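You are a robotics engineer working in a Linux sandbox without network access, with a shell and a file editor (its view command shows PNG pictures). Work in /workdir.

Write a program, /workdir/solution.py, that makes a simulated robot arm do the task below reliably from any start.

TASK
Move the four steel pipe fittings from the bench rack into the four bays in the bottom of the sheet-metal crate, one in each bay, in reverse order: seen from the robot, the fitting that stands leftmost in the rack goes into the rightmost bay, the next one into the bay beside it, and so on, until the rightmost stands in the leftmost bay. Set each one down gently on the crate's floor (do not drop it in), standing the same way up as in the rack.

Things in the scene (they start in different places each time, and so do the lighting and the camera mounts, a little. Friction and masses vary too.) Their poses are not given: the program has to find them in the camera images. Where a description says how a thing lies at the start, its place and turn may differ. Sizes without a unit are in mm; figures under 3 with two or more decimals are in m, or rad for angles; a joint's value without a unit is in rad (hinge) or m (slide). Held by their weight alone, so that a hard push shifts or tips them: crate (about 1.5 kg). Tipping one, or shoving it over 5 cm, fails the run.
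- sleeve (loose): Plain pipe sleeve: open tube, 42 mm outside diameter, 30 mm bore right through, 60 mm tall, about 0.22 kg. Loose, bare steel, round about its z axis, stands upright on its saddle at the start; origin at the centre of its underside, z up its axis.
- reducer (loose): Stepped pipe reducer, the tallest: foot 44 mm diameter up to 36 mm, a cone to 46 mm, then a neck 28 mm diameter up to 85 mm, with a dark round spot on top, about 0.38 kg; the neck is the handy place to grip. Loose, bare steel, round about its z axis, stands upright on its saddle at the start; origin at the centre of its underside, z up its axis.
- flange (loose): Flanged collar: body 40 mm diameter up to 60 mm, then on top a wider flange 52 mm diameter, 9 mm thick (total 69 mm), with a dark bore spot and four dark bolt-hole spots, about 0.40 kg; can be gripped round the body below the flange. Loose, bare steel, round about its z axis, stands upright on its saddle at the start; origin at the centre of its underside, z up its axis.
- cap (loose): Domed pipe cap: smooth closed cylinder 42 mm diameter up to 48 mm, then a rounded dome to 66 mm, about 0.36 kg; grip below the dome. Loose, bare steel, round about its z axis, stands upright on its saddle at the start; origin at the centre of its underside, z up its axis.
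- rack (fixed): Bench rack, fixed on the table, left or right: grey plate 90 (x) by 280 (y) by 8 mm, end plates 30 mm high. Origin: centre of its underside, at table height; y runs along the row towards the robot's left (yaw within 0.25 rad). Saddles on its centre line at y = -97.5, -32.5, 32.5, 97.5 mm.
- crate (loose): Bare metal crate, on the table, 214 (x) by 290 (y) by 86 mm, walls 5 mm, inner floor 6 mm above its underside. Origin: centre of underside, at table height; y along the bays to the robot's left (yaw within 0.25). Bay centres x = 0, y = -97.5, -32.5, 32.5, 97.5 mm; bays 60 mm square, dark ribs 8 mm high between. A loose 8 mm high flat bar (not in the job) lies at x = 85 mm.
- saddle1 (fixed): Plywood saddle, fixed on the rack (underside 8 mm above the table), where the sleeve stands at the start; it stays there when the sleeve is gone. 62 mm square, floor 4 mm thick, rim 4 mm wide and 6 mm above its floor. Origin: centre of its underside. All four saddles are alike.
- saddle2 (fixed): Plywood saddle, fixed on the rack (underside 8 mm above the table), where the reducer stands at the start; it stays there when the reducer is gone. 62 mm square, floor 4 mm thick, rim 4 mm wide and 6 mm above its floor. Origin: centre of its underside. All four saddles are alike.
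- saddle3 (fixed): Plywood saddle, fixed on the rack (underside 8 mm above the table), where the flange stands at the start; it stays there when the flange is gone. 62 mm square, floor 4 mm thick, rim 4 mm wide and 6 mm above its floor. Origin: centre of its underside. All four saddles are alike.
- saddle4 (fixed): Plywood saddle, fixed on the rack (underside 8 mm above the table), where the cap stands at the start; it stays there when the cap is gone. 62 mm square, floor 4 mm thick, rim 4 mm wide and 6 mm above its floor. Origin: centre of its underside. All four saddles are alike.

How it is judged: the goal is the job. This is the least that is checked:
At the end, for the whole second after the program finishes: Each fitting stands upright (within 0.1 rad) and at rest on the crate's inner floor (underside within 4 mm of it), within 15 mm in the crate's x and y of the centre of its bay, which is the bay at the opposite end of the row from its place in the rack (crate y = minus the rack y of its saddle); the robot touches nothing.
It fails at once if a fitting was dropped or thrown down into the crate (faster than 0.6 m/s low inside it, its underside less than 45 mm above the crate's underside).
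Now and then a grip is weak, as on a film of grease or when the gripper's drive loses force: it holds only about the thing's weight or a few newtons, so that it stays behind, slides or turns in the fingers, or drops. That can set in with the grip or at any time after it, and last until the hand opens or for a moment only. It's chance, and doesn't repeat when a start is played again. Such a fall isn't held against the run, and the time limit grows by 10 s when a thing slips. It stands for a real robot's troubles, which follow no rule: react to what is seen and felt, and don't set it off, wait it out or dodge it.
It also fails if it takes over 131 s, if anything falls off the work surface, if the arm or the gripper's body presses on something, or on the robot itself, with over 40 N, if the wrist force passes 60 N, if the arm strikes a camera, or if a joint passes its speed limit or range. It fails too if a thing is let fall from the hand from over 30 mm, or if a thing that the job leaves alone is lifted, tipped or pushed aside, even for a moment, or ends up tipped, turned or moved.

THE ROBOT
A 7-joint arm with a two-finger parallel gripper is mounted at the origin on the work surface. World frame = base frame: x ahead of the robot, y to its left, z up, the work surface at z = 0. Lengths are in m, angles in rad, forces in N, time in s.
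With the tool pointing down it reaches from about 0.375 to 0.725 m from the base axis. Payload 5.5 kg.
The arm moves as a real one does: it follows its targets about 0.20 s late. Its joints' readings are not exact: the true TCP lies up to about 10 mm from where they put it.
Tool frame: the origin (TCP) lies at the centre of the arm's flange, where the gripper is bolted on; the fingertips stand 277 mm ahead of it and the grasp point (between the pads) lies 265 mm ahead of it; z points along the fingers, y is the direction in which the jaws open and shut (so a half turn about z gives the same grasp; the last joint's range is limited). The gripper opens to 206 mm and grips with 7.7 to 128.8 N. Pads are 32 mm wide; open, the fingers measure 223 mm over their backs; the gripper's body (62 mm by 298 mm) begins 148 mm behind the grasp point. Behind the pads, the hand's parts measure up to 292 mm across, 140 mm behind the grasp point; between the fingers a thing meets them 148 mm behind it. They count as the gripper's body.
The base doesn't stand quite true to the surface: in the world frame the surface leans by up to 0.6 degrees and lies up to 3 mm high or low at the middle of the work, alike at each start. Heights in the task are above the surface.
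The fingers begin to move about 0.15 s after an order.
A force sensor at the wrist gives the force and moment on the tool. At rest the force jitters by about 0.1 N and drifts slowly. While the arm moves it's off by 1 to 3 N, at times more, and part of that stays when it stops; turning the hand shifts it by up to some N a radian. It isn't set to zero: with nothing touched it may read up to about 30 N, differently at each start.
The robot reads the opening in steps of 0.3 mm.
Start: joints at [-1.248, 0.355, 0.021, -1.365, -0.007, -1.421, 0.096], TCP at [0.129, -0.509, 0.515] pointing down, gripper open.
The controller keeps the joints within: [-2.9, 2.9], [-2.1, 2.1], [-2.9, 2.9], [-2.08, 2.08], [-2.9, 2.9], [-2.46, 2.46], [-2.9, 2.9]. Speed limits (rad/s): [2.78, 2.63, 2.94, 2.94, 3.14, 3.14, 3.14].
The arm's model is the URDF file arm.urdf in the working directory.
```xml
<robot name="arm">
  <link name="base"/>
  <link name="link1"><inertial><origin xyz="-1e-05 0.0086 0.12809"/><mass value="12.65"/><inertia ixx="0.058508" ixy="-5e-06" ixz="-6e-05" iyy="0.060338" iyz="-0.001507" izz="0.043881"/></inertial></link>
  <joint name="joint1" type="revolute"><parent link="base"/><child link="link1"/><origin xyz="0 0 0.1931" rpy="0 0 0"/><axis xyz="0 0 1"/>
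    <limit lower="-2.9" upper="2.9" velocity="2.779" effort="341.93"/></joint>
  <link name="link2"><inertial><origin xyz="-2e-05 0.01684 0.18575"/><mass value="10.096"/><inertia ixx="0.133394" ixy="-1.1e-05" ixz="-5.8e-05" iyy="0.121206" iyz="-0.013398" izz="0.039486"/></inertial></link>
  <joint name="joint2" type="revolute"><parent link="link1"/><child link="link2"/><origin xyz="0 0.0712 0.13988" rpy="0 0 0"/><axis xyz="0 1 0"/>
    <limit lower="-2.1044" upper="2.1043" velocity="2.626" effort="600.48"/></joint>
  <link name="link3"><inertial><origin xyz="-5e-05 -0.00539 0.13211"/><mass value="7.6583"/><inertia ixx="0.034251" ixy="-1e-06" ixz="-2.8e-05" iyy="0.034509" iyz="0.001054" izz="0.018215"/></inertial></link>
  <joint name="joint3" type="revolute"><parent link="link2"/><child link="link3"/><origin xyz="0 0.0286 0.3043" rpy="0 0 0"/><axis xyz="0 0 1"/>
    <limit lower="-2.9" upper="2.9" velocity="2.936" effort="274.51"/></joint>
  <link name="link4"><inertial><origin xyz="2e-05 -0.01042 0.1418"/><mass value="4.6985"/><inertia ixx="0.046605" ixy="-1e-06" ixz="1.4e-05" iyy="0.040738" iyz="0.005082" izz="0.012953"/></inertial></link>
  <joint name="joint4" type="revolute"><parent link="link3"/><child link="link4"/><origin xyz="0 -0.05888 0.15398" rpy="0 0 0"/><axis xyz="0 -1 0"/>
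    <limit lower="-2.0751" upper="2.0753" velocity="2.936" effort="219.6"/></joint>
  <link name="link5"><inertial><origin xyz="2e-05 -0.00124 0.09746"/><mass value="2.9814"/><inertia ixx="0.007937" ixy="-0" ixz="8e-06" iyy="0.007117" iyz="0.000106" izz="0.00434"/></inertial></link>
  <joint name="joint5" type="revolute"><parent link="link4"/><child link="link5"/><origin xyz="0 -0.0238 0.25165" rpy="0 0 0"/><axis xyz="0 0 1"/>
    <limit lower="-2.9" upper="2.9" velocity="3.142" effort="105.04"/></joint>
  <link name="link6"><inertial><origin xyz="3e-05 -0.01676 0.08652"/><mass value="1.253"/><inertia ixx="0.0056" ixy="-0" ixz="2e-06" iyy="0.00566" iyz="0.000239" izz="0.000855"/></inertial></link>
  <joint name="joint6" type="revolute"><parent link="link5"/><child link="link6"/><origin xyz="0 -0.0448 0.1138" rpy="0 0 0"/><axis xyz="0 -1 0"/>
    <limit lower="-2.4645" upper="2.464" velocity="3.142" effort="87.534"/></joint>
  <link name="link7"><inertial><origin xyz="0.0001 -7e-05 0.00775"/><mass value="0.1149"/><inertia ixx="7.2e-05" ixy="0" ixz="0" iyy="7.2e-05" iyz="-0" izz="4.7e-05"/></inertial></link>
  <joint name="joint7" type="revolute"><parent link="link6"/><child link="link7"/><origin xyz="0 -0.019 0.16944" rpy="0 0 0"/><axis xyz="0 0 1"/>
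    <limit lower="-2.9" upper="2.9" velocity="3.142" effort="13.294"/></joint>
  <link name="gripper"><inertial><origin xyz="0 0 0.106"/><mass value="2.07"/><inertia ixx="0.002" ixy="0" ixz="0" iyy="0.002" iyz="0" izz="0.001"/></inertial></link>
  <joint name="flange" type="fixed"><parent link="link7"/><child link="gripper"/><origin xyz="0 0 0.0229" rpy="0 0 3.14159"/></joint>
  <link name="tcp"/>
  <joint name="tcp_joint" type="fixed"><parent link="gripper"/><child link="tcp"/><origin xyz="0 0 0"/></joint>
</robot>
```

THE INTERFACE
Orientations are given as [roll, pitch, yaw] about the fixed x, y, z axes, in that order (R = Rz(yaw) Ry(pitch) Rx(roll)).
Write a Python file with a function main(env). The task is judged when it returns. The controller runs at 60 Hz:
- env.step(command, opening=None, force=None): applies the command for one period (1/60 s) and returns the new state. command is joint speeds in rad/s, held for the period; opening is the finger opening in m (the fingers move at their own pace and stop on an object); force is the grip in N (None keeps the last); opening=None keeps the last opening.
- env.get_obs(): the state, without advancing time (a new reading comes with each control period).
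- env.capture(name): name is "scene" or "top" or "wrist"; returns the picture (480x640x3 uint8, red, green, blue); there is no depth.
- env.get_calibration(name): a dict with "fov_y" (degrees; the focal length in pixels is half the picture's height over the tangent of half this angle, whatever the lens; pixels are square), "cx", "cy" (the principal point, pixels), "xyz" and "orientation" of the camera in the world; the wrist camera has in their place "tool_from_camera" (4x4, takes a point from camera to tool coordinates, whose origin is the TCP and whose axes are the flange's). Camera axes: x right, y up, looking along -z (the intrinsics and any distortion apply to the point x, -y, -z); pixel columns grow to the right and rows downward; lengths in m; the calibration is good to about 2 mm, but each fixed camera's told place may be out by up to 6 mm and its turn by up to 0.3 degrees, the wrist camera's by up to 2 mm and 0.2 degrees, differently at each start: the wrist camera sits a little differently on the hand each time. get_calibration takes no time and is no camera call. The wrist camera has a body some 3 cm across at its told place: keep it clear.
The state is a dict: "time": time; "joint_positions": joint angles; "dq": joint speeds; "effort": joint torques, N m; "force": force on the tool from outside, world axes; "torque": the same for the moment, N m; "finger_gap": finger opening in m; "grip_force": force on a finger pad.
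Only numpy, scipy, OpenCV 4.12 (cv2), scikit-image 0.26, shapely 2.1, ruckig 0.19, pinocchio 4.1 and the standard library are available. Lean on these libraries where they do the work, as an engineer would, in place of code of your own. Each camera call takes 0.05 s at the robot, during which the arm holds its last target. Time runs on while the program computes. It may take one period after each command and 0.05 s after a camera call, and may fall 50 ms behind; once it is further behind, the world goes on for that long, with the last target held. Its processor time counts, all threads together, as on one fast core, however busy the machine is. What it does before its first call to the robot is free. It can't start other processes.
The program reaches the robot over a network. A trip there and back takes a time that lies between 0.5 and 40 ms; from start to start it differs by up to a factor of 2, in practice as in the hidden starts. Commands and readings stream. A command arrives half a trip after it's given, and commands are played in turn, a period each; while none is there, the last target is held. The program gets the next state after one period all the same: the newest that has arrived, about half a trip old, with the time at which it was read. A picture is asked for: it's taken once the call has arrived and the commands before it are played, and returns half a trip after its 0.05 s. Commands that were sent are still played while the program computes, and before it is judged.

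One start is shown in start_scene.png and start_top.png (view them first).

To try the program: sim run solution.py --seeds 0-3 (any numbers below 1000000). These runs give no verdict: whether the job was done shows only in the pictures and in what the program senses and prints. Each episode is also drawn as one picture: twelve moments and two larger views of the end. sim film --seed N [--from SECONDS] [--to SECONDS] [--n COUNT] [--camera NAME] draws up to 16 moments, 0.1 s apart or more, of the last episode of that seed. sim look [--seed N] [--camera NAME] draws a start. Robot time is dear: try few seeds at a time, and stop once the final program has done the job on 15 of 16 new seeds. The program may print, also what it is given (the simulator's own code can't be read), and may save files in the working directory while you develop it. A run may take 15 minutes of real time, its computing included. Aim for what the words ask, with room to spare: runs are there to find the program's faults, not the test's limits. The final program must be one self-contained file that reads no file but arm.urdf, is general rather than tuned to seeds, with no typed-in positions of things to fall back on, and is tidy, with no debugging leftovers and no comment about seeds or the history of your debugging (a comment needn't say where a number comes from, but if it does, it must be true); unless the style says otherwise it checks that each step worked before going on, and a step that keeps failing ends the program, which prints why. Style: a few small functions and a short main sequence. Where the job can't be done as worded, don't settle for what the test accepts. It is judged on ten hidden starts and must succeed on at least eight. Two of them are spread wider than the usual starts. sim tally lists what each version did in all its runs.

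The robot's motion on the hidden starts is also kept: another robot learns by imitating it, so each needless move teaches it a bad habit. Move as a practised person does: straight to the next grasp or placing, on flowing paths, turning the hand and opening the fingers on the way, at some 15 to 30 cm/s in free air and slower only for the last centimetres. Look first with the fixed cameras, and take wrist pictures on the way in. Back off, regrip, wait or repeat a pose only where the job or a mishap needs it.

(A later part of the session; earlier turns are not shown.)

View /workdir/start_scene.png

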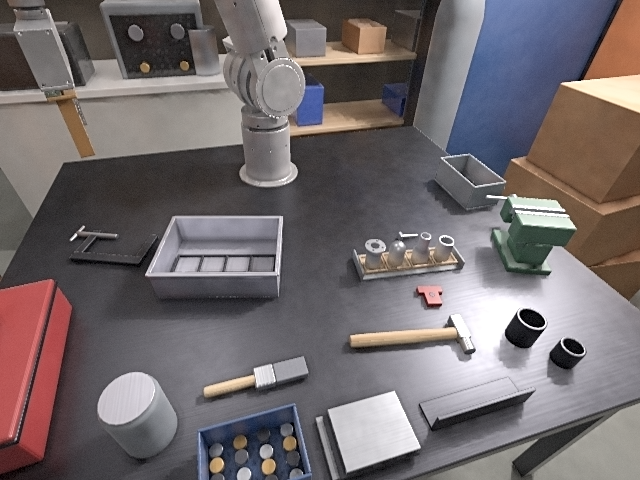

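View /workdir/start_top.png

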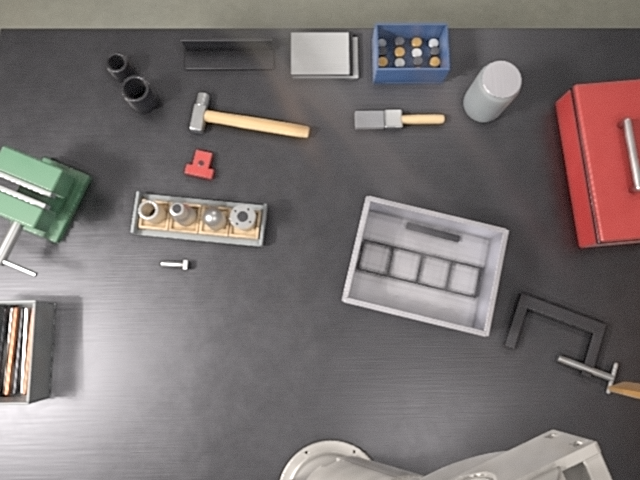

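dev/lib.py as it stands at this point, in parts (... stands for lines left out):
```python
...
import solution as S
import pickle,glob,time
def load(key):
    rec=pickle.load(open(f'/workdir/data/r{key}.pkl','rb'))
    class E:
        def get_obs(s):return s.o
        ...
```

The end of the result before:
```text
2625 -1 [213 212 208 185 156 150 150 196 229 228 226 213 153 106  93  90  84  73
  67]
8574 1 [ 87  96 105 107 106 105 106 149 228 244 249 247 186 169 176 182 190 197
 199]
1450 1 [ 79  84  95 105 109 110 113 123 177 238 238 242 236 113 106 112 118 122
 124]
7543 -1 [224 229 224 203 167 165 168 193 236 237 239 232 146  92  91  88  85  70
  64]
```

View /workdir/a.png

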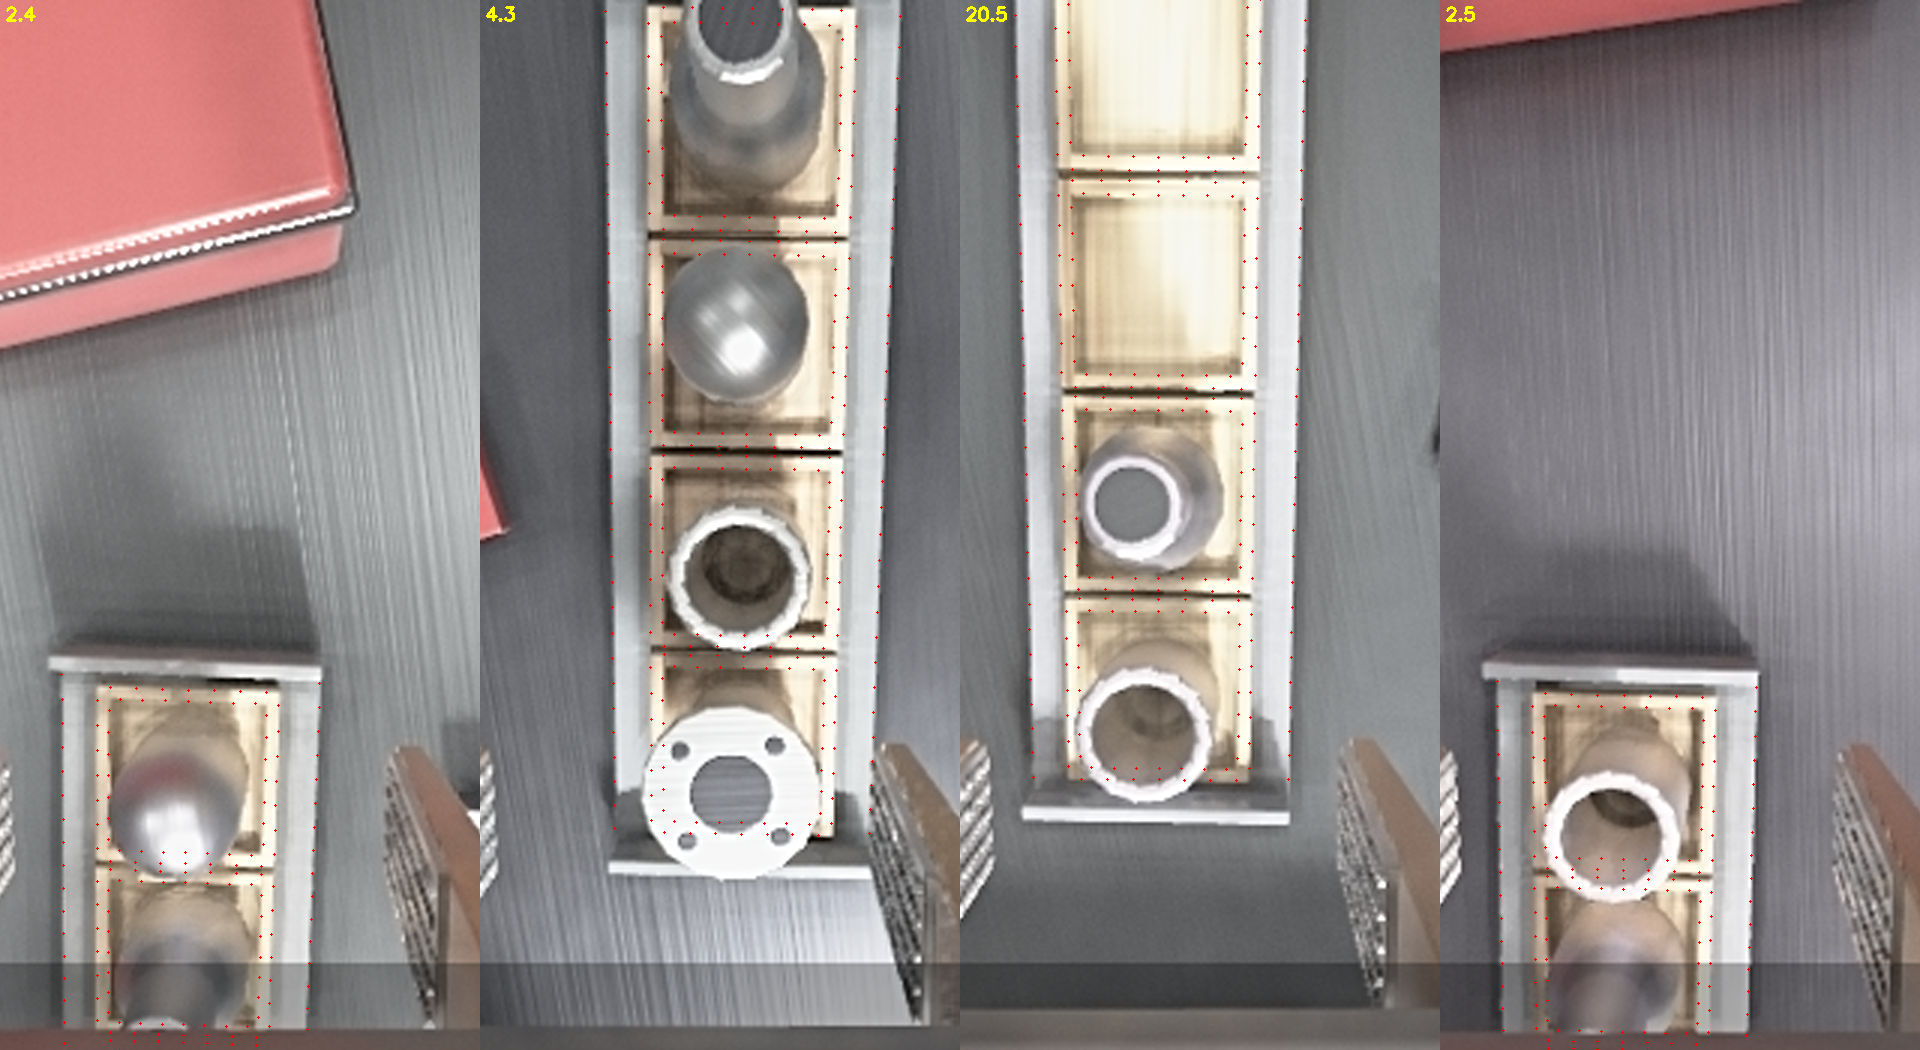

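```bash
cd /workdir; cp solution.py dev/v1.py; cat > solution.py <<'E'
"""Move four pipe fittings from the rack into the bays of the crate, in reverse order.

The fixed cameras find the rack and the crate. A wrist picture on each way in corrects
them, and each fitting is set down by touch. A fitting that slips is gripped again; one
that falls is looked for and, if need be, stood up on a free part of the bench.
"""
import time
from collections import deque
from dataclasses import dataclass
from functools import cached_property

import cv2
import numpy as np
import pinocchio as pin
import shapely
from numpy.lib.stride_tricks import sliding_window_view
from ruckig import ControlInterface, InputParameter, OutputParameter, Ruckig, Synchronization
from scipy.interpolate import CubicHermiteSpline
from scipy.optimize import linear_sum_assignment, lsq_linear, minimize
from scipy.spatial.transform import Rotation

cv2.setNumThreads(1)

DT = 1 / 60
CAMERA_CALL = 0.05
GRASP_POINT, FINGERTIP = 0.265, 0.012    # ahead of the flange; ahead of the grasp point
SPEED, CLIMB, CREEP = 0.28, 0.2, 0.010
CRUISE = 0.135                           # travelling height of whatever hangs lowest
OPENING = 0.086
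GRIP, SOFT_GRIP, HARD_GRIP = 18.0, 10.0, 40.0
TOUCH, BUMP = 5.0, 20.0                  # changes of the wrist force
SEEN = 0.25                              # least edge score that counts as a sighting
MISHAPS = 8

ROW = np.array([-0.0975, -0.0325, 0.0325, 0.0975])    # y of the saddles and of the bays
SADDLE_FLOOR, SADDLE_RIM = 0.012, 0.018
CRATE_FLOOR, RIB_TOP, CRATE_TOP = 0.006, 0.014, 0.086
INNER, LIP = (0.102, 0.140), (0.1115, 0.1495)         # half sizes of the crate's rim
UP = np.array([0.0, 0.0, 1.0])


class Mishap(Exception):
    """A step did not work."""


# ---------------------------------------------------------------- geometry and models

def pose(xyz=(0, 0, 0), rotvec=(0, 0, 0)):
    T = np.eye(4)
    T[:3, :3], T[:3, 3] = pin.exp3(np.array(rotvec, float)), xyz
    return T


def pointing(xyz, axis):
    """The pose at xyz whose z axis runs along `axis`."""
    heading, lean = np.arctan2(axis[1], axis[0]), np.arctan2(np.hypot(*axis[:2]), axis[2])
    return pose(xyz, lean * np.array([-np.sin(heading), np.cos(heading), 0]))


def turned(yaw, tilt):
    """The hand's attitude: jaws along `yaw`, fingers tilted about the jaws' axis."""
    return pose(rotvec=yaw * UP) @ pose(rotvec=(tilt, 0, 0))


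def apply(T, points):
    return np.asarray(points) @ T[:3, :3].T + T[:3, 3]


def local(T, points):
    return (points - T[:3, 3]) @ T[:3, :3]


def yaw_of(T):
    return np.arctan2(T[1, 0], T[0, 0])


def line(a, b):
    points = np.linspace(a, b, 2 + int(np.linalg.norm(np.subtract(b, a)) / 0.009))
    return np.stack([points[:-1], points[1:]], 1)


def corners(half_x, half_y, z=0.0, y=0.0):
    return [(i * half_x, y + j * half_y, z) for i, j in ((1, 1), (-1, 1), (-1, -1), (1, -1))]


def rectangle(*size):
    points = corners(*size)
    return np.vstack([line(points[i - 1], points[i]) for i in range(4)])


def footprint(T, points):
    return shapely.convex_hull(shapely.multipoints(apply(T, points).reshape(-1, 3)[:, :2]))


class Rack:
    """The rack's edges, each running with its brighter side on the left."""
    signed = True
    lines = np.vstack([rectangle(0.031, 0.031, SADDLE_RIM, y) for y in ROW]
                      + [rectangle(0.027, 0.027, SADDLE_RIM, y)[:, ::-1] for y in ROW]
                      + [rectangle(0.045, 0.0025, 0.030, y) for y in (-0.1375, 0.1375)]
                      + [line((x, -3 * x, 0.008), (x, 3 * x, 0.008)) for x in (-0.045, 0.045)])

    def edges(self, eye):
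        return self.lines


class Crate:
    """The edges of the crate's ribs and rim, each with its brighter side on the left."""
    signed = True
    ribs = np.vstack([rectangle(0.030, 0.030, RIB_TOP, y) for y in ROW]
                     + [rectangle(0.035, 0.1325, RIB_TOP)[:, ::-1]])
    rim = np.vstack([rectangle(*LIP, CRATE_TOP), rectangle(*INNER, CRATE_TOP)[:, ::-1]])

    def edges(self, eye):
        ribs = self.ribs.copy()
        flank_shows = (np.cross(UP, ribs[:, 1] - ribs[:, 0]) * (eye - ribs[:, 0])).sum(1) > 0
        ribs[flank_shows, :, 2] = CRATE_FLOOR
        return np.vstack([ribs, self.rim])


class Shape:
    """A turned part, with its origin at half height. The profile runs from the middle of
    the underside to the middle of the top as (radius, height, shows as a ring), in mm."""
    signed = False

    def __init__(self, name, grasp, width, profile):
        self.name, self.grasp, self.width = name, grasp, width
        rings = [profile[0]]
        for a, b in zip(profile, profile[1:]):
            between = np.linspace(a, b, 2 + int((b[1] - a[1]) / 8))[1:-1]
            rings += [(r, z, 0) for r, z, _ in between] + [b]
        r, z, marked = np.array(rings).T
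        self.half = z[-1] / 2000
        self.r, self.z, self.marked = r / 1000, z / 1000 - self.half, marked[1:-1, None] > 0
        turn = np.linspace(0, 2 * np.pi, 33)
        self.mesh = m = np.stack([np.outer(self.r, np.cos(turn)), np.outer(self.r, np.sin(turn)),
                                  np.outer(self.z, np.ones_like(turn))], -1)
        self.normals = np.cross(m[1:, 1:] - m[:-1, :-1], m[1:, :-1] - m[:-1, 1:])

    def edges(self, eye):
        """The outline and the rings that show from `eye`."""
        m = self.mesh
        front = ((eye - m[:-1, :-1]) * self.normals).sum(-1) > 0
        ring = (front[1:] != front[:-1]) | (self.marked & front[1:])
        flank = front != np.roll(front, 1, 1)
        edges = np.vstack([np.stack([m[1:-1, :-1], m[1:-1, 1:]], 2)[ring],
                           np.stack([m[:-1, :-1], m[1:, :-1]], 2)[flank]])
        rays = edges.mean(1)[:, None] + np.arange(0.004, 0.08, 0.004)[:, None] * eye / np.linalg.norm(eye)
        hidden = np.hypot(rays[..., 0], rays[..., 1]) < np.interp(rays[..., 2], self.z, self.r, 0, 0) - 0.001
        return edges[~hidden.any(1)]

    def lowest(self, T):
        return apply(T, self.mesh)[..., 2].min()

    def on_axis(self, T, height):
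        return apply(T, (height - self.half) * UP)


RACK, CRATE = Rack(), Crate()
SLEEVE, REDUCER, FLANGE, CAP = SHAPES = (
    Shape("sleeve", 0.032, 0.042,
          [(0, 0, 0), (15, 0, 1), (21, 0, 1), (21, 59, 0), (20, 60, 1), (15, 60, 1), (0, 60, 0)]),
    Shape("reducer", 0.064, 0.028,
          [(0, 0, 0), (22, 0, 1), (22, 36, 0), (14, 46, 0), (14, 84, 0), (13, 85, 1), (10, 85, 1), (0, 85, 0)]),
    Shape("flange", 0.032, 0.052,
          [(0, 0, 0), (20, 0, 1), (20, 60, 0), (26, 60, 1), (26, 69, 1), (12, 69, 1), (0, 69, 0)]),
    Shape("cap", 0.032, 0.042,
          [(0, 0, 0), (21, 0, 1)] + [(21 * np.cos(a), 48 + 18 * np.sin(a), 0) for a in np.linspace(0, np.pi / 2, 7)]),
)


# ---------------------------------------------------------------- seeing

class View:
    """A picture and the place of its camera; fits the models' edges to the picture's.
    `tick` is called often during a fit, so that the arm can be kept moving."""

    def __init__(self, image, calibration, flange=None, tick=lambda: None):
        if flange is None:
            T = pose(calibration["xyz"], Rotation.from_euler("xyz", calibration["orientation"]).as_rotvec())
        else:
            T = flange @ calibration["tool_from_camera"]
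        self.image, self.flange, self.tick = image, flange, tick
        self.eye, self.R = T[:3, 3], T[:3, :3] * [1, -1, -1]
        self.focal = len(image) / 2 / np.tan(np.radians(calibration["fov_y"]) / 2)
        self.centre = np.array([calibration["cx"], calibration["cy"]])
        if flange is not None:    # the gripper's body fills the foot of a wrist picture
            self.image = image[:int(self.project(apply(flange, (0.032, 0, 0.117)))[1])]
        smooth = cv2.GaussianBlur(self.image.astype(np.float32), (0, 0), 0.8)
        self.gradient = [cv2.Sobel(smooth, -1, *order, scale=1 / 8) for order in ((1, 0), (0, 1))]

    @staticmethod
    def grey(image):
        return cv2.transform(image, np.full((1, 3), 1 / 3))

    @cached_property
    def steps(self):
        """For each pixel, the way in which it gets brighter; longer for a clearer edge."""
        gx, gy = map(self.grey, self.gradient)
        size = cv2.magnitude(gx, gy) + 10
        return cv2.merge([gx / size, gy / size])

    @cached_property
    def lines(self):
        """For each pixel, twice the angle of its colour edge; longer for a clearer edge."""
        gx, gy = self.gradient
        xx, yy, xy = map(self.grey, (gx * gx, gy * gy, gx * gy))
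        size = np.sqrt(xx + yy) + 1e-3
        size *= size + 5
        return cv2.merge([(yy - xx) / size, -2 * xy / size])

    def project(self, points):
        p = (points - self.eye) @ self.R
        return p[..., :2] / p[..., 2:] * self.focal + self.centre

    def at_height(self, pixel, z):
        ray = self.R @ np.append((pixel - self.centre) / self.focal, 1)
        return self.eye + ray * (z - self.eye[2]) / ray[2]

    def edges(self, model, T):
        return apply(T, model.edges(local(T, self.eye)))

    def samples(self, model, edges):
        """Where to look for each edge, what to expect there, and the share that is in view."""
        self.tick()
        ends = self.project(edges.reshape(-1, 3)).astype(np.float32).view(np.complex64).reshape(-1, 2)
        at, along = (ends[:, 0] + ends[:, 1]) / 2, ends[:, 1] - ends[:, 0]
        length = abs(along) + 1e-6
        expected = (-1j * along if model.signed else along * along / length) / length.sum()
        height, width = self.image.shape[:2]
        inside = (at.real > 0) & (at.real < width - 1) & (at.imag > 0) & (at.imag < height - 1)
        at, expected = (a.view(np.float32).reshape(-1, 2) for a in (at, expected))
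        return at, expected, inside, length[inside].sum() / length.sum()

    def shows(self, model, T):
        return self.samples(model, self.edges(model, T))[3] > 0.9

    def search(self, model, T, radius):
        """The best level shift of T within `radius`, and its score."""
        n = int(np.ceil(radius * self.focal / np.linalg.norm(T[:3, 3] - self.eye)))
        edges = self.edges(model, T)
        at, expected, inside, _ = self.samples(model, edges)
        if not inside.any():
            return 0.0, T
        at = np.round(at[inside]).astype(int)
        u, v = (at - at.min(0)).T
        field = cv2.warpAffine(self.steps if model.signed else self.lines, np.c_[np.eye(2), n - at.min(0)],
                               (u.max() + 2 * n + 1, v.max() + 2 * n + 1), flags=cv2.INTER_NEAREST)
        windows = sliding_window_view(field, (2 * n + 1, 2 * n + 1, 2))[v, u].reshape(len(u), -1)
        both = expected[inside].T @ windows
        scores = both[0, 0::2] + both[1, 1::2]
        row, column = divmod(scores.argmax(), 2 * n + 1)
        middle = edges[inside].mean((0, 1))
        shift = self.at_height(self.project(middle) + [column - n, row - n], middle[2]) - middle
        return scores.max(), pose(shift) @ T

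    def polish(self, model, T, free):
        """Improve T along the `free` ones of (x, y, z, rx, ry, rz); also returns the score."""
        edges = self.edges(model, T) - T[:3, 3]
        field = self.steps if model.signed else self.lines
        units = np.diag([0.001, 0.001, 0.003, 0.04, 0.04, 0.01 if model.signed else 0.04])[list(free)]

        def change(x):
            return pose(T[:3, 3]) @ pose(*(x @ units).reshape(2, 3))

        def cost(x):
            at, expected, _, _ = self.samples(model, apply(change(x), edges))
            return -np.vdot(cv2.remap(field, at[None], None, cv2.INTER_LINEAR), expected)

        simplex = np.vstack([np.zeros(len(free)), np.eye(len(free))])
        result = minimize(cost, simplex[0], method="Nelder-Mead",
                          options=dict(initial_simplex=simplex, xatol=0.1, fatol=1e-3, maxfev=120))
        in_view = self.samples(model, apply(change(result.x), edges))[3]
        return -result.fun / max(in_view, 0.2 if model.signed else 0.7), change(result.x) @ pose(-T[:3, 3]) @ T

    def fit(self, model, guesses, radius, free=(0, 1)):
        """The score and the pose of the best fit near any of the guesses."""
        return self.polish(model, best(self.search(model, T, radius) for T in guesses)[1], free)


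def best(scored):
    return max(scored, key=lambda entry: entry[0])


def fixed_view(env, name):
    return View(env.capture(name), env.get_calibration(name))


CELL = 0.003
GRID = np.stack(np.meshgrid(np.arange(0.12, 0.88, CELL), np.arange(-0.62, 0.62, CELL), indexing="ij"), -1)


def plan(view, z):
    """The picture redrawn on GRID, as a plan of the bench at height z."""
    at = view.project(np.dstack([GRID, np.full(GRID.shape[:2], z)])).astype(np.float32)
    return cv2.remap(view.image, at, None, cv2.INTER_LINEAR, borderMode=cv2.BORDER_REPLICATE).astype(np.float32)


def woodiness(image):
    red, green, blue = cv2.split(image.astype(np.float32))
    return np.clip((np.minimum(red, 1.25 * green) - blue) / (red + 30), 0, 0.3)


def find_pattern(name, *layers):
    """The pose at which each layer's pattern(x, y) best matches that layer's plan."""
    x, y = np.mgrid[-40:41, -54:55] * CELL
    found = []
    for yaw in np.arange(-0.42, 0.43, 0.035):
        u, v = np.cos(yaw) * x + np.sin(yaw) * y, np.cos(yaw) * y - np.sin(yaw) * x
        scores = sum(cv2.matchTemplate(chart, cv2.GaussianBlur(np.float32(pattern(u, v)), (0, 0), 0.8),
                                       cv2.TM_CCOEFF_NORMED) for chart, pattern in layers) / len(layers)
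        _, score, _, (j, i) = cv2.minMaxLoc(scores)
        found.append((score, pose((*GRID[i + 40, j + 54], 0), yaw * UP)))
    score, T = best(found)
    if score < SEEN:
        raise Mishap(f"the top camera does not show the {name}")
    return T


def find_rack_and_crate(top):
    def from_cell(x, y):
        return np.maximum(abs(x), abs(y[..., None] - ROW).min(-1))

    floor = plan(top, RIB_TOP)
    ribs = cv2.morphologyEx(np.log(View.grey(floor) + 20), cv2.MORPH_BLACKHAT, np.ones((5, 5)))
    rim = cv2.morphologyEx(np.log(View.grey(plan(top, CRATE_TOP)) + 20), cv2.MORPH_GRADIENT, np.ones((3, 3)))
    rack = find_pattern("rack", (woodiness(floor), lambda x, y: abs(from_cell(x, y) - 0.026) < 0.005))
    crate = find_pattern("crate", (ribs.clip(0, 0.5), lambda x, y: abs(from_cell(x, y) - 0.0325) < CELL),
                         (rim.clip(0, 0.5), lambda x, y: abs(np.maximum(abs(x) - LIP[0], abs(y) - LIP[1])) < CELL))
    return rack, crate


def relocate(view, model, T):
    """Correct the pose of the rack or the crate from a wrist picture."""
    guesses = [pose(z * UP) @ T @ pose(rotvec=yaw * UP) for z in (-0.007, 0, 0.007) for yaw in (-0.02, 0, 0.02)]
    score, T = view.fit(model, guesses, 0.024, (0, 1, 2, 5))
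    if score < SEEN:
        raise Mishap(f"the wrist camera does not show the {type(model).__name__.lower()}")
    return T


@dataclass(eq=False)
class Fitting:
    slot: int                   # its saddle, counted from the robot's right
    shape: Shape = None
    pose: np.ndarray = None     # where it was last seen or put
    state: str = "racked"       # racked, loose, lost or placed

    @property
    def upright(self):
        return self.pose[2, 2] > 0.8


class Bench:
    """What is known of the rack, the crate and the fittings."""

    def __init__(self, env):
        self.first_top = self.top = fixed_view(env, "top")
        self.rack, self.crate = find_rack_and_crate(self.top)
        self.fittings = [Fitting(slot) for slot in range(4)]
        if self.crate[1, 3] < self.rack[1, 3]:    # start at the far ends of rack and crate
            self.fittings.reverse()
        self.likeness = np.zeros((4, 4))          # of each saddle's fitting to each shape
        for view in self.top, fixed_view(env, "scene"):
            self.identify(view, view.fit(RACK, [self.rack], 0.02)[1], 1)
        self.start = [(f, f.pose) for f in self.fittings]

    def saddle(self, slot, shape, rack):
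        return rack @ pose((0, ROW[slot], SADDLE_FLOOR + shape.half))

    def bay(self, fitting):
        return self.crate @ pose((0, -ROW[fitting.slot], CRATE_FLOOR + fitting.shape.half))

    def identify(self, view, rack, weight):
        """Weigh up which fitting stands on which saddle."""
        racked = [f for f in self.fittings if f.state == "racked"]
        kinds = [k for k, shape in enumerate(SHAPES) if all(f in racked or f.shape is not shape for f in self.fittings)]
        for f in racked:
            if view.shows(FLANGE, self.saddle(f.slot, FLANGE, rack)):
                for k in kinds:
                    score = view.search(SHAPES[k], self.saddle(f.slot, SHAPES[k], rack), 0.005)[0]
                    self.likeness[f.slot, k] += weight * score
        choice = linear_sum_assignment(self.likeness[np.ix_([f.slot for f in racked], kinds)], maximize=True)[1]
        for f, k in zip(racked, choice):
            f.shape = SHAPES[kinds[k]]
            f.pose = self.saddle(f.slot, f.shape, self.rack)

    def floor(self, xy, upright):
        """The height of what a fitting at xy rests on."""
        x, y, _ = abs(local(self.crate, [*xy, 0]))
        if x < INNER[0] and y < INNER[1]:
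            return self.crate[2, 3] + (RIB_TOP if x < 0.045 and not upright else CRATE_FLOOR)
        x, y, _ = abs(local(self.rack, [*xy, 0]))
        if x < 0.045 and y < 0.14:
            return self.rack[2, 3] + (SADDLE_FLOOR if upright else SADDLE_RIM)
        return (self.rack[2, 3] + self.crate[2, 3]) / 2

    def resting(self, shape, xy, axis):
        T = pointing((*xy, 0), axis)
        T[2, 3] = self.floor(xy, abs(T[2, 2]) > 0.8) - shape.lowest(T)
        return T

    def examine(self, view, shape, near):
        """The score and the pose of the best fit of a fitting that may lie any way round."""
        def ring(rise, count):
            return [(np.cos(a), np.sin(a), rise) for a in np.linspace(0, 2 * np.pi, count, endpoint=False)]

        def settle(T, axis):
            z = self.resting(shape, T[:2, 3], axis)[2, 3]
            return pointing(view.at_height(view.project(T[:3, 3]), z), axis)

        def closer(T):
            T = view.fit(shape, [settle(T, T[:3, 2])], 0.006, (0, 1, 3, 4, 5))[1]
            return view.fit(shape, [settle(T, T[:3, 2])], 0.003, (0, 1, 3, 4, 5))

        axes = ring(4.0, 8) + ring(0.1 if shape is FLANGE else 0.0, 30) + ([-UP] if shape is FLANGE else [])
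        rough = sorted((view.search(shape, self.resting(shape, near, axis), 0.045) for axis in axes),
                       key=lambda entry: -entry[0])
        T = view.search(shape, self.resting(shape, near, UP), 0.045)[1]
        score, T = view.fit(shape, [settle(T, UP)], 0.006)
        return best([(score + 0.05, T)] + [closer(T) for _, T in rough[:5]])

    def sighted(self, fitting, T):
        """Note where a stray fitting is. The sleeve's ends look alike: keep its last sense."""
        if fitting.shape is SLEEVE and T[2, 2] < 0.8 and T[:2, 2] @ fitting.pose[:2, 2] < 0:
            T = pointing(T[:3, 3], -T[:3, 2])
        fitting.pose, fitting.state = T, "loose"
        if T[2, 2] > np.cos(0.08) and abs(local(self.bay(fitting), T[:3, 3])[:2]).max() < 0.010:
            fitting.state = "placed"

    def check(self, view, fittings):
        """Mark as lost those in view that no longer stand where they should."""
        for f in fittings:
            if view.shows(f.shape, f.pose):
                score, T = view.fit(f.shape, [f.pose], 0.008)
                if score < SEEN:
                    print(f"The {f.shape.name} is not where it should be.")
                    f.state = "lost"
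                elif f.state == "placed":
                    f.pose = T

    def changes(self):
        """The places that changed most since the start and that no known fitting explains."""
        now = self.top.image
        change = View.grey(cv2.absdiff(now, self.first_top.image).astype(np.float32)).clip(0, 60)
        change[woodiness(now) > 0.1] = 0
        for f in self.fittings:
            if f.state != "lost":
                outline = cv2.convexHull(self.top.project(apply(f.pose, f.shape.mesh)).reshape(-1, 2).astype(np.int32))
                cv2.fillConvexPoly(change, outline, 0)
                cv2.polylines(change, [outline], True, 0, 7)
        change = cv2.GaussianBlur(cv2.morphologyEx(change, cv2.MORPH_OPEN, np.ones((3, 3))), (0, 0), 7)
        places = []
        while len(places) < 3 and change.max() > 3:
            pixel = cv2.minMaxLoc(change)[3]
            cv2.circle(change, pixel, 25, 0, -1)
            xy = self.top.at_height(np.array(pixel), 0.025)[:2]
            if 0.31 < np.linalg.norm(xy) < 0.78 and abs(np.arctan2(xy[1], xy[0])) < 1.1:
                places.append(xy)
        return places

    def free_spot(self, near):
        """A bare part of the bench with room to lean the hand: its xy and its bearing."""
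        grey = cv2.GaussianBlur(np.log(View.grey(plan(self.top, 0.01)) + 20), (0, 0), 1)
        busy = (cv2.morphologyEx(grey, cv2.MORPH_GRADIENT, np.ones((3, 3))) - 0.08).clip(0, 0.2)
        taken = shapely.union_all(self.obstacles(None))
        spots = []
        for radius in 0.41, 0.45, 0.49:
            for bearing in np.arange(-0.9, 0.91, 0.1):
                T = pose(rotvec=bearing * UP) @ pose((radius, 0, 0))
                room = np.linalg.norm((GRID - T[:2, 3]) @ T[:2, :2] / [0.075, 0.11], axis=2)
                blocked = footprint(T, corners(0.07, 0.13)).intersection(taken).area
                cost = (busy * (1 - room ** 2).clip(0)).sum() + 1e5 * blocked + np.linalg.norm(T[:2, 3] - near)
                spots.append((-cost, T[:2, 3], bearing))
        return best(spots)[1:]

    def obstacles(self, but):
        """Footprints of what the fingers must keep clear of."""
        walls = footprint(self.crate, corners(*LIP)) - footprint(self.crate, corners(*INNER))
        ends = [footprint(self.rack, corners(0.045, 0.0025, 0, y)) for y in (-0.1375, 0.1375)]
        return [walls, *ends] + [footprint(f.pose, f.shape.mesh[:, ::2]) for f in self.fittings
                                 if f is not but and f.state != "lost"]

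    def next_fitting(self):
        """Find lost ones first, then deal with strays, then go on along the rack."""
        todo = [f for f in self.fittings if f.state != "placed"]
        return min(todo, default=None, key=lambda f: (f.state != "lost", f.state != "loose", f.upright))

    def bay_is_free(self, fitting):
        bay = footprint(self.bay(fitting), corners(0.045, 0.024))
        return not any(bay.intersects(footprint(f.pose, f.shape.mesh[:, ::2])) for f in self.fittings
                       if f is not fitting and f.state == "loose")


# ---------------------------------------------------------------- moving

class Axes:
    """A group of jerk-limited axes that can be given a new target at any time."""

    def __init__(self, position, acceleration):
        n = len(position)
        self.ruckig, self.state, self.result = Ruckig(n, DT), InputParameter(n), OutputParameter(n)
        self.state.synchronization = Synchronization.Phase
        self.state.current_position = self.state.target_position = position
        self.state.max_acceleration, self.state.max_jerk = acceleration, [6 * a for a in acceleration]
        self.state.max_velocity = acceleration

    def aim(self, target, speed, final_speed=0.0):
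        self.state.control_interface = ControlInterface.Position
        self.state.target_position, self.state.max_velocity = list(target), list(speed)
        self.state.target_velocity = [final_speed] * len(target)

    def brake(self):
        self.state.control_interface = ControlInterface.Velocity
        self.state.target_velocity = [0.0] * len(self.position)

    def advance(self):
        self.ruckig.update(self.state, self.result)
        self.result.pass_to_input(self.state)
        return self.position

    @property
    def position(self):
        return np.array(self.state.current_position)

    @property
    def to_go(self):
        return self.state.target_position - self.position


class Arm:
    """Moves the hand frame: origin at the grasp point, x along the jaws, z up the fingers.
    A hand goal is (x, y, z, yaw, tilt)."""
    HAND = pose((0, 0, GRASP_POINT), np.array([1, -1, 0]) * np.pi / np.sqrt(2))

    def __init__(self, env):
        self.env, self.obs = env, env.get_obs()
        self.model = pin.buildModelFromUrdf("arm.urdf")
        flange = self.model.frames[self.model.getFrameId("tcp")]
        self.frame = self.model.addFrame(pin.Frame("hand", flange.parentJoint, flange.placement * pin.SE3(self.HAND),
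                                                   pin.FrameType.OP_FRAME))
        self.data = self.model.createData()
        self.lower, self.upper = self.model.lowerPositionLimit + 0.03, self.model.upperPositionLimit - 0.03
        self.upper[3] = -0.25    # never quite straighten the elbow
        self.q = np.array(self.obs["joint_positions"])
        x, y, z, yaw, tilt = self.home = (*self.hand()[:3, 3], yaw_of(self.hand()), 0.0)
        self.level, self.vertical = Axes([x, y, yaw, tilt], [0.8, 0.8, 3.0, 1.5]), Axes([z], [0.8])
        self.opening, self.grip = OPENING, GRIP
        self.held = self.held_gap = None    # the pose in the hand, and the finger gap, of a load
        self.forces, self.push = deque([self.obs["force"]], 60), np.zeros(3)
        self.stepped = time.process_time()

    def hand(self, q=None):
        pin.forwardKinematics(self.model, self.data, self.obs["joint_positions"] if q is None else q)
        return pin.updateFramePlacement(self.model, self.data, self.frame).homogeneous

    def follow(self, goal):
        """The joint step towards `goal`. At the edge of its reach the hand leans."""
        now = self.hand(self.q)
        error = np.r_[goal[:3, 3] - now[:3, 3], pin.log3(goal[:3, :3] @ now[:3, :3].T)]
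        J = pin.computeFrameJacobian(self.model, self.data, self.q, self.frame, pin.LOCAL_WORLD_ALIGNED)
        weight, damping = np.array([1, 1, 1, 0.05, 0.05, 0.05]), 0.002
        elbow_up = -self.q * [0, 0, 2 * DT, 0, 0, 0, 0]
        bounds = np.maximum(self.lower - self.q, -1.8 * DT), np.minimum(self.upper - self.q, 1.8 * DT)
        return lsq_linear(np.vstack([weight[:, None] * J, damping * np.eye(7)]),
                          np.r_[weight * error, damping * elbow_up], bounds, method="bvls").x

    def step(self, limit=BUMP):
        """One control period, watching the wrist force and the load."""
        (x, y, yaw, tilt), (z,) = self.level.advance(), self.vertical.advance()
        change = self.follow(pose((x, y, z)) @ turned(yaw, tilt))
        self.obs = self.env.step(change / DT, self.opening, self.grip)
        self.q, self.stepped = self.q + change, time.process_time()
        self.push = self.obs["force"] - np.median(self.forces, 0)
        self.forces.append(self.obs["force"])
        if np.linalg.norm(self.push) > limit:
            raise Mishap("the hand bumped into something")
        if self.held is not None and self.obs["finger_gap"] < self.held_gap - 0.005:
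            raise Mishap("a fitting slipped out of the fingers")
        if self.held is not None and self.grip == GRIP and self.obs["grip_force"] < 0.6 * GRIP:
            self.grip = HARD_GRIP

    def tick(self):
        if time.process_time() - self.stepped > 0.6 * DT:
            self.step()

    def run(self, done, seconds=10.0, limit=BUMP):
        """Go on until done() or for at most `seconds`; returns done()."""
        for _ in range(round(seconds / DT)):
            if done():
                break
            self.step(limit)
        return done()

    def look(self):
        before = self.obs
        image = self.env.capture("wrist")
        self.obs = after = self.env.get_obs()
        path = CubicHermiteSpline(*([o[key] for o in (before, after)] for key in ("time", "joint_positions", "dq")))
        hand = self.hand(path(max(before["time"], after["time"] - CAMERA_CALL)))
        return View(image, self.env.get_calibration("wrist"), hand @ np.linalg.inv(self.HAND), self.tick), hand

    @property
    def z(self):
        return self.vertical.position[0]

    @property
    def distance(self):
        """What is left of the level move, a turn counted at a lever of 5 cm."""
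        return np.linalg.norm(self.level.to_go * [1, 1, 0.05, 0.05])

    def head_for(self, x, y, yaw, tilt):
        way = abs([x, y] - self.level.position[:2]) + 1e-6
        self.level.aim([x, y, yaw, tilt], [*np.maximum(SPEED * way / np.linalg.norm(way), 0.08), 1.0, 0.7])

    def rise(self, height):
        """Start for `height`, and return when it is safe to start sideways."""
        self.vertical.aim([height], [CLIMB if height > self.z else 0.04])
        self.run(lambda: self.z > height - 0.06)

    def cross(self, goal, on_top=None):
        """Move over `goal`, bending the path round the robot's base where needed.
        Calls on_top() as the hand levels off."""
        x, y, _, yaw, tilt = goal
        start, way = self.level.position[:2], [x, y] - self.level.position[:2]
        share = -start @ way / (way @ way + 1e-9)
        nearest = start + share * way
        legs = [((x, y), 0.035)]
        if 0.1 < share < 0.9 and np.linalg.norm(nearest) < 0.38:
            legs.insert(0, (nearest * 0.43 / np.linalg.norm(nearest), 0.1))
        for xy, blend in legs:
            self.head_for(*xy, yaw, tilt)
            if on_top:
                self.run(lambda: self.vertical.to_go[0] < 0.02)
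                on_top = on_top()
            self.run(lambda: self.distance < blend)

    def approach(self, goal, hover, on_top=None):
        """Travel over `goal` and take a wrist picture as the hand starts down to `hover`."""
        self.rise(hover + 0.035)
        self.cross(goal, on_top)
        self.vertical.aim([hover], [0.08])
        self.run(lambda: self.distance < 0.003)
        return self.look()

    def descend(self, goal, careful, beyond):
        """Go down to `goal`, creeping from `careful` above it to at most `beyond` under it.
        Returns how far above the goal something was touched, or None."""
        x, y, z, yaw, tilt = goal
        self.head_for(x, y, yaw, tilt)
        self.run(lambda: self.distance < 0.02)
        if self.z > z + careful:
            self.vertical.aim([z + careful], [CLIMB], -CREEP if careful else 0.0)
        while self.z > z + careful + 0.0005 and self.push[2] < 2 * TOUCH:
            if self.held is not None and self.z < z + careful + 0.01:
                self.grip = SOFT_GRIP    # the pads now give before the floor is pressed hard
            self.step(np.inf)
        if careful:
            self.vertical.aim([z - beyond], [CREEP])
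            self.run(lambda: self.push[2] > TOUCH or self.z < z - beyond + 1e-4, limit=np.inf)
            if self.push[2] < TOUCH:
                self.run(lambda: self.push[2] > TOUCH, 0.25, np.inf)
        if self.push[2] < TOUCH:
            return None
        self.vertical.aim([self.hand()[2, 3]], [CLIMB])
        return self.hand()[2, 3] - z

    def close(self):
        self.opening, self.grip = 0.0, GRIP
        self.run(lambda: self.obs["grip_force"] > 0.9 * GRIP, 0.9, np.inf)
        return self.obs["finger_gap"]

    def release(self, opening):
        gap = self.obs["finger_gap"]
        self.held, self.opening = None, opening
        if not self.run(lambda: self.obs["finger_gap"] > min(gap + 0.006, opening - 0.002), 2.0, np.inf):
            raise Mishap("the fingers do not open")

    def back_off(self):
        """Stop, and take the load off whatever was hit."""
        self.level.brake()
        self.vertical.brake()
        if np.linalg.norm(self.push) > TOUCH:
            self.head_for(*self.hand()[:2, 3], *self.level.position[2:])
            self.vertical.aim([max(self.z, self.hand()[2, 3] + 0.02)], [CLIMB])
            self.run(lambda: False, 0.8, np.inf)


# ---------------------------------------------------------------- the job

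def handy(yaw, xy):
    """Of the two yaws half a turn apart, the one that suits the last joint at xy."""
    least = np.arctan2(xy[1], xy[0]) - 1.15
    return least + (yaw - least) % np.pi


def plan_grasp(bench, fitting):
    """A grasp from above with room for the fingers: the hand goal and the opening."""
    shape, T = fitting.shape, fitting.pose
    if abs(T[2, 2]) > 0.8:
        point = shape.on_axis(T, shape.grasp if fitting.upright else shape.half)
        options = [(point, yaw_of(bench.rack) + turn, shape.width, opening)
                   for opening in (OPENING, shape.width + 0.016) for turn in (0, 0.4, -0.4, 0.8, -0.8, 1.2, -1.2, 1.6)]
    else:
        heading = np.arctan2(T[1, 2], T[0, 2])
        aside = np.cross(UP, T[:3, 2])
        width, length = 2 * shape.r.max(), 2 * shape.half
        options = [(shape.on_axis(T, height) + 0.004 * UP, heading + np.pi / 2, width, width + room)
                   for room in (0.03, 0.014) for height in (0.028, 0.020, 0.036)]
        options += [(T[:3, 3] + offset * aside + 0.004 * UP, heading, length, length + room)
                    for room in (0.03, 0.014) for offset in (0, 0.005, -0.005, 0.009, -0.009)]
    obstacles = bench.obstacles(fitting)

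    def clearance(point, yaw, width, opening):
        frame = pose(point, (yaw + np.pi / 2) * UP)
        fingers = [footprint(frame, corners(0.016, (opening - width) / 4 + 0.005, 0, side * ((opening + width) / 4 + 0.005)))
                   for side in (-1, 1)]
        return min(shapely.distance(finger, obstacles).min() for finger in fingers)

    for room in 0.005, 0.0015:
        for point, yaw, width, opening in options:
            if clearance(point, yaw, width, opening) > room:
                return (*point, handy(yaw, point), 0.0), opening
    raise Mishap(f"there is no room for the fingers round the {shape.name}")


def plan_leaning_grasp(fitting):
    """A grasp across a lying fitting, the hand leaning 45 degrees towards its top."""
    axis = fitting.pose[:3, 2]
    point = fitting.shape.on_axis(fitting.pose, 0.027) + 0.008 * UP
    yaw = handy(np.arctan2(axis[1], axis[0]) + np.pi / 2, point)
    tilt = (np.pi / 4 - np.arcsin(axis[2])) * np.sign(np.sin(yaw) * axis[0] - np.cos(yaw) * axis[1])
    return (*point, yaw, tilt), OPENING


def sight(arm, bench, fitting):
    """Move over a fitting and measure it on the way in."""
    x, y, _ = fitting.pose[:3, 3]
    arm.opening = max(arm.opening, OPENING) if fitting.state == "racked" else arm.opening
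    view, _ = arm.approach((x, y, 0, handy(yaw_of(bench.rack), (x, y)), 0), CRUISE - 0.035 + FINGERTIP)
    if fitting.state == "racked":
        bench.rack = relocate(view, RACK, bench.rack)
        bench.identify(view, bench.rack, 2)
    score, T = view.fit(fitting.shape, [fitting.pose], 0.005)
    if fitting.state != "racked" or score < SEEN:
        fitting.state = "lost"
        score, T = bench.examine(view, fitting.shape, fitting.pose[:2, 3])
        if score < SEEN:
            raise Mishap(f"the {fitting.shape.name} is not where it should be")
        bench.sighted(fitting, T)
    fitting.pose = T


def grasp(arm, fitting, goal, opening):
    """Go down round a fitting and close on it."""
    shape, arm.opening = fitting.shape, opening
    on_saddle = fitting.state == "racked"
    blocked = arm.descend(goal, 0.0 if fitting.pose[2, 2] > 0.99 else 0.02, 0.0)
    if blocked is not None and blocked > 0.006:
        raise Mishap(f"the fingers cannot get down round the {shape.name}")
    gap = arm.close()
    if gap < 0.02 or (on_saddle and abs(gap - shape.width) > 0.005):
        arm.release(opening)
        raise Mishap(f"the fingers did not close on the {shape.name}")
    held = np.linalg.inv(arm.hand()) @ fitting.pose
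    axis = held[:3, 2] * ([1, 0, 0] if abs(held[0, 2]) > 0.7 else [0, 1, 1])    # the pads square it up
    arm.held, arm.held_gap = pointing(held[:3, 3] * [0, 1, 1], axis), gap
    fitting.state = "loose"


def check_load(arm, shape, view, hand):
    """Measure the load in a wrist picture; returns whether it has slid or turned."""
    score, T = view.fit(shape, [hand @ arm.held], 0.004)
    slips = [hand @ pose((0, 0, 0.015 - slide), (turn, 0, 0)) @ pose(-0.015 * UP) @ arm.held
             for slide in np.arange(0, 0.045, 0.008) for turn in (0, 0.15, -0.15, 0.3, -0.3, 0.5, -0.5)]
    slip_score, slip = view.fit(shape, slips, 0.007) if score < 0.45 else (0, None)
    slipped = slip_score > max(score + 0.1, SEEN)
    if slipped or score > SEEN:
        arm.held = np.linalg.inv(hand) @ (slip if slipped else T)
    return slipped


def goal_for(arm, shape, xy, floor, yaw, tilt=None):
    """The hand goal that rests the load on `floor` at xy; upright unless a tilt is given."""
    tilt = np.arctan2(*arm.held[1:3, 2]) if tilt is None else tilt
    load = turned(yaw, tilt) @ arm.held
    return (*(xy - load[:2, 3]), floor - shape.lowest(load), yaw, tilt)


def set_down(arm, fitting, goal):
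    """Lower the load onto ground whose height is roughly known, and let go."""
    arm.descend(goal, 0.012, 0.012)
    fitting.pose = arm.hand() @ arm.held
    arm.release(arm.held_gap + 0.02)


def put_in_bay(arm, bench, fitting):
    """Carry an upright fitting to its bay and set it down by touch."""
    shape = fitting.shape
    origin, yaw = fitting.pose, arm.level.position[2]

    def bay():
        xy = bench.bay(fitting)[:2, 3]
        return goal_for(arm, shape, xy, bench.crate[2, 3] + CRATE_FLOOR, handy(yaw_of(bench.crate), xy))

    def put_back():
        goal = goal_for(arm, shape, origin[:2, 3], shape.lowest(origin), yaw)
        arm.grip = HARD_GRIP
        set_down(arm, fitting, goal)
        raise Mishap(f"the grip on the {shape.name} was weak")

    def check_lift():
        if arm.grip != GRIP or check_load(arm, shape, *arm.look()):
            put_back()

    for first_try in True, False:
        view, hand = arm.approach(bay(), CRUISE - 0.035 + shape.grasp, check_lift if first_try else None)
        bench.crate = relocate(view, CRATE, bench.crate)
        slipped = check_load(arm, shape, view, hand)
        above = arm.descend(bay(), 0.02 if slipped else 0.007, 0.009)
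        if above is None or above < 0.005 or slipped or not first_try:
            break
        print(f"The {shape.name} touched down too high; looking again.")
        arm.vertical.aim([arm.z + 0.1], [CLIMB])
        arm.run(lambda: False, 0.5, np.inf)
    fitting.pose, fitting.state = bench.bay(fitting), "placed"
    arm.release(OPENING)
    arm.rise(CRUISE + FINGERTIP)
    bench.check(arm.look()[0], [f for f in bench.fittings if f.state == "placed"])


def put_aside(arm, bench, fitting):
    """Carry a fitting to a free spot. A lying one is laid across the arm's reach, ready to
    be stood up; one that stands on its head is tipped over."""
    xy, bearing = bench.free_spot(fitting.pose[:2, 3])
    yaw = bearing + (np.pi / 2 if abs(arm.held[0, 2]) > 0.7 else 0.0)
    tilt = None if arm.held[2, 2] > 0.8 else 0.85 if arm.held[2, 2] < -0.8 else 0.0
    goal = goal_for(arm, fitting.shape, xy, bench.floor(xy, True), yaw, tilt)
    arm.rise(goal[2] + CRUISE)
    arm.cross(goal)
    set_down(arm, fitting, goal)


def stand_up(arm, bench, fitting):
    """Give a lying fitting a quarter turn where it lies."""
    goal, opening = plan_leaning_grasp(fitting)
    grasp(arm, fitting, goal, opening)
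    xy = fitting.pose[:2, 3]
    goal = goal_for(arm, fitting.shape, xy, bench.floor(xy, True), goal[3])
    arm.rise(goal[2] + 0.04)
    arm.run(lambda: arm.vertical.to_go[0] < 0.02)
    set_down(arm, fitting, goal)


def look_for_lost(arm, bench):
    """Clear the top camera's view, then look closely at what has changed on the bench."""
    arm.opening = OPENING
    arm.rise(arm.home[2])
    arm.cross(arm.home)
    arm.run(lambda: np.linalg.norm(arm.hand()[:3, 3] - arm.home[:3]) < 0.005, 2.0)
    bench.top = fixed_view(arm.env, "top")
    for xy in bench.changes():
        view, _ = arm.approach((*xy, 0, handy(0.0, xy), 0), CRUISE)
        bench.check(view, [f for f in bench.fittings if f.state in ("racked", "placed")])
        score, T, fitting = best((*bench.examine(view, f.shape, xy), f) for f in bench.fittings if f.state == "lost")
        if score > SEEN + 0.05:
            return bench.sighted(fitting, T)
    raise Mishap("a fallen fitting is nowhere to be seen within reach")


def work_on(arm, bench, fitting):
    """Take the next step with a fitting; without mishaps, that is from saddle to bay."""
    if fitting.state == "lost":
        return look_for_lost(arm, bench)
    if arm.held is None:
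        sight(arm, bench, fitting)
        if fitting.state == "placed":
            return
        if fitting.aside and abs(fitting.pose[2, 2]) < 0.5:
            fitting.aside = False
            return stand_up(arm, bench, fitting)
        grasp(arm, fitting, *plan_grasp(bench, fitting))
    if arm.held[2, 2] > 0.8 and bench.bay_is_free(fitting):
        put_in_bay(arm, bench, fitting)
    else:
        put_aside(arm, bench, fitting)


def main(env):
    arm, mishaps = Arm(env), 0
    bench = Bench(env)
    while fitting := bench.next_fitting():
        try:
            work_on(arm, bench, fitting)
        except Mishap as why:
            print(why)
E
cat > dev/lib.py <<'E'
import sys;sys.path.insert(0,'/workdir')
from solution import *
import solution as S
import pickle,glob,time
class Replay:
    def __init__(s,rec):s.rec=rec;s.o=rec['steps'][0][0];s.p=None
    def get_obs(s):return s.o
    def pic(s,n):return s.p if n=='wrist' else next(p for p in s.rec['pics'] if p['cam']==n)
    def capture(s,n):s.o=s.pic(n)['after'];return s.pic(n)['im']
    def get_calibration(s,n):return s.pic(n)['cal']
def load(key):
    rec=pickle.load(open(f'/workdir/data/r{key}.pkl','rb'))
    e=Replay(rec);a=Arm(e);a.tick=lambda:None;V=[]
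    for p in rec['pics']:
        if p['cam']=='wrist':e.p=p;a.obs=p['before'];v,h=a.look();v.hand=h
        else:v=View(p['im'],p['cal'])
        v.t=p['after']['time'];v.cam=p['cam'];v.gap=p['after']['finger_gap'];V.append(v)
    return rec,a,V
def draw(v,segs=(),k=3,box=None,text=''):
    im=cv2.resize(cv2.copyMakeBorder(v.image,0,480-len(v.image),0,0,0)[...,::-1],None,fx=k,fy=k,interpolation=cv2.INTER_CUBIC)
    for seg in segs:
      for u in v.project(seg).mean(1): cv2.circle(im,tuple(np.round((u+.5)*k-.5).astype(int)),1,(0,0,255),-1)
    if box:
        im=cv2.copyMakeBorder(im,300*k,300*k,300*k,300*k,0);im=im[(box[1]+300)*k:(box[3]+300)*k,(box[0]+300)*k:(box[2]+300)*k]
    im=im.copy();cv2.putText(im,f'{v.t:.1f} {text}',(5,20),0,.6,(0,255,255),2)
    return im
def sheet(ims,n,name='a.png'):
    ims=list(ims)+[ims[0]*0]*(-len(ims)%n)
    cv2.imwrite('/workdir/'+name,np.vstack([np.hstack(ims[i:i+n]) for i in range(0,len(ims),n)]))
TRUTH={2233:'rscf',1450:'cfrs',6292:'fcrs',7543:'srcf',8574:'rcsf',1920:'srfc',8073:'sfcr',2625:'crsf',9771:'csfr'}
KIND={s.name[0]:s for s in SHAPES}
E
cat > dev/t14.py <<'E'
from lib import *
np.set_printoptions(precision=2,suppress=True,linewidth=200)
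for key,tr in TRUTH.items():
    rec,a,V=load(key);t=time.time();b=Bench(a.env);t=time.time()-t
    print(key,tr,''.join(f.shape.name[0] for f in sorted(b.fittings,key=lambda f:f.slot)),round(t,2))
    W=[v for v in V if v.cam=='wrist']
    for name,model,T0 in(('rack',RACK,b.rack),('crate',CRATE,b.crate)):
        R=[]
        for v in W:
            p=local(T0,v.hand[:3,3])
            if abs(p[0])<.05 and abs(p[1])<.16 and p[2]>.09:
                guesses=[pose(z*UP)@T0@pose(rotvec=y*UP) for z in(-.007,0,.007) for y in(-.02,0,.02)]
                t=time.time();s,T=v.fit(model,guesses,.024,(0,1,2,5));R.append(f'{v.t:.0f}s:{s:.2f}{np.round((T-T0)[:3,3]*1e3,1)}');t=time.time()-t
        print('  ',name,*R,round(t,3))
E
python3 dev/t14.py
```

```text
2233 rscf rscf 0.7
   rack 4s:0.57[  3.2 -17.8  -6.3] 13s:0.67[  3.5 -17.1  -5.3] 21s:0.68[  3.7 -16.6  -5.8] 0.075
   crate 8s:0.37[  0.  -13.1   2.4] 16s:0.42[  2.8 -14.4  -6.2] 24s:0.39[  2.1 -17.3  -5.2] 28s:0.48[  3.1 -12.2  -5.3] 30s:0.47[  1.3 -17.   -4.3] 0.094
1450 cfrs cfrs 0.57
   rack 12s:0.57[-2.4 -7.3 -7. ] 20s:0.67[-2.8 -9.8 -6.5] 28s:0.67[ -3.  -10.1  -7. ] 0.06
   crate 7s:0.46[ 4.3 -2.5 -7. ] 16s:0.40[ 4.9 -0.2 -7.2] 24s:0.48[ 5.  -0.  -6.9] 0.062
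6292 fcrs fcrs 0.5
   rack 4s:0.66[-3.  -8.6 -6.2] 0.113
   crate 8s:0.60[-3.9 -6.1 -3.6] 10s:0.63[-3.9 -4.6 -3.6] 0.06
7543 srcf srcf 0.55
   rack 3s:0.63[-3.5  2.1 -4.5] 12s:0.68[-6.  -1.1 -4.9] 21s:0.67[-6.6  0.2 -4.1] 29s:0.70[-7.  -2.  -3.7] 0.068
   crate 7s:0.54[-0.5 -4.4 -4.8] 16s:0.59[-0.1 -3.9 -4.8] 25s:0.52[ 0.3 -4.  -4.9] 32s:0.38[ 1.8 -4.2 -5. ] 0.074
8574 rcsf rcsf 0.61
   rack 4s:0.63[-0.5 -8.9 -4. ] 14s:0.63[-0.5 -9.1 -3.5] 0.081
   crate 9s:0.53[-1.3 -6.  -5.5] 18s:0.62[-1.6 -6.4 -5.7] 19s:0.62[-2.4 -4.6 -5.3] 0.079
1920 srfc srfc 0.58
   rack 3s:0.61[-3.6  6.5 -7.3] 12s:0.64[-6.7  1.3 -6.9] 0.071
   crate 7s:0.54[-3.4 -2.8 -2.5] 16s:0.53[-3.  -2.2 -4.1] 17s:0.55[-3.1 -2.9 -2.5] 0.112
8073 sfcr sfcr 0.58
   rack 4s:0.57[-10.5 -12.2  -2.9] 12s:0.59[-11.1 -12.1  -2.9] 19s:0.56[-11.2 -11.6  -3.3] 25s:0.56[-11.7 -11.2  -3. ] 0.058
   crate 8s:0.50[-10.8  -9.2  -4.3] 16s:0.49[-11.3  -9.2  -4.4] 22s:0.47[-10.6 -16.5  -3.7] 28s:0.51[ -9.4 -18.3  -3.7] 0.088
2625 crsf crsf 0.56
   rack 2s:0.65[-3.9  3.5 -7.6] 13s:0.66[-4.9  2.7 -7.6] 0.084
   crate 7s:0.50[-0.4 -3.1 -4.6] 17s:0.51[-0.3 -2.4 -5.4] 18s:0.52[-0.4 -2.7 -5.8] 0.082
9771 csfr csfr 0.63
   rack 2s:0.52[ 2.4  2.6 -7.3] 0.071
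   crate 7s:0.52[ 4.2 -1.  -4.1] 8s:0.57[ 4.4 -3.  -2.2] 0.087
```

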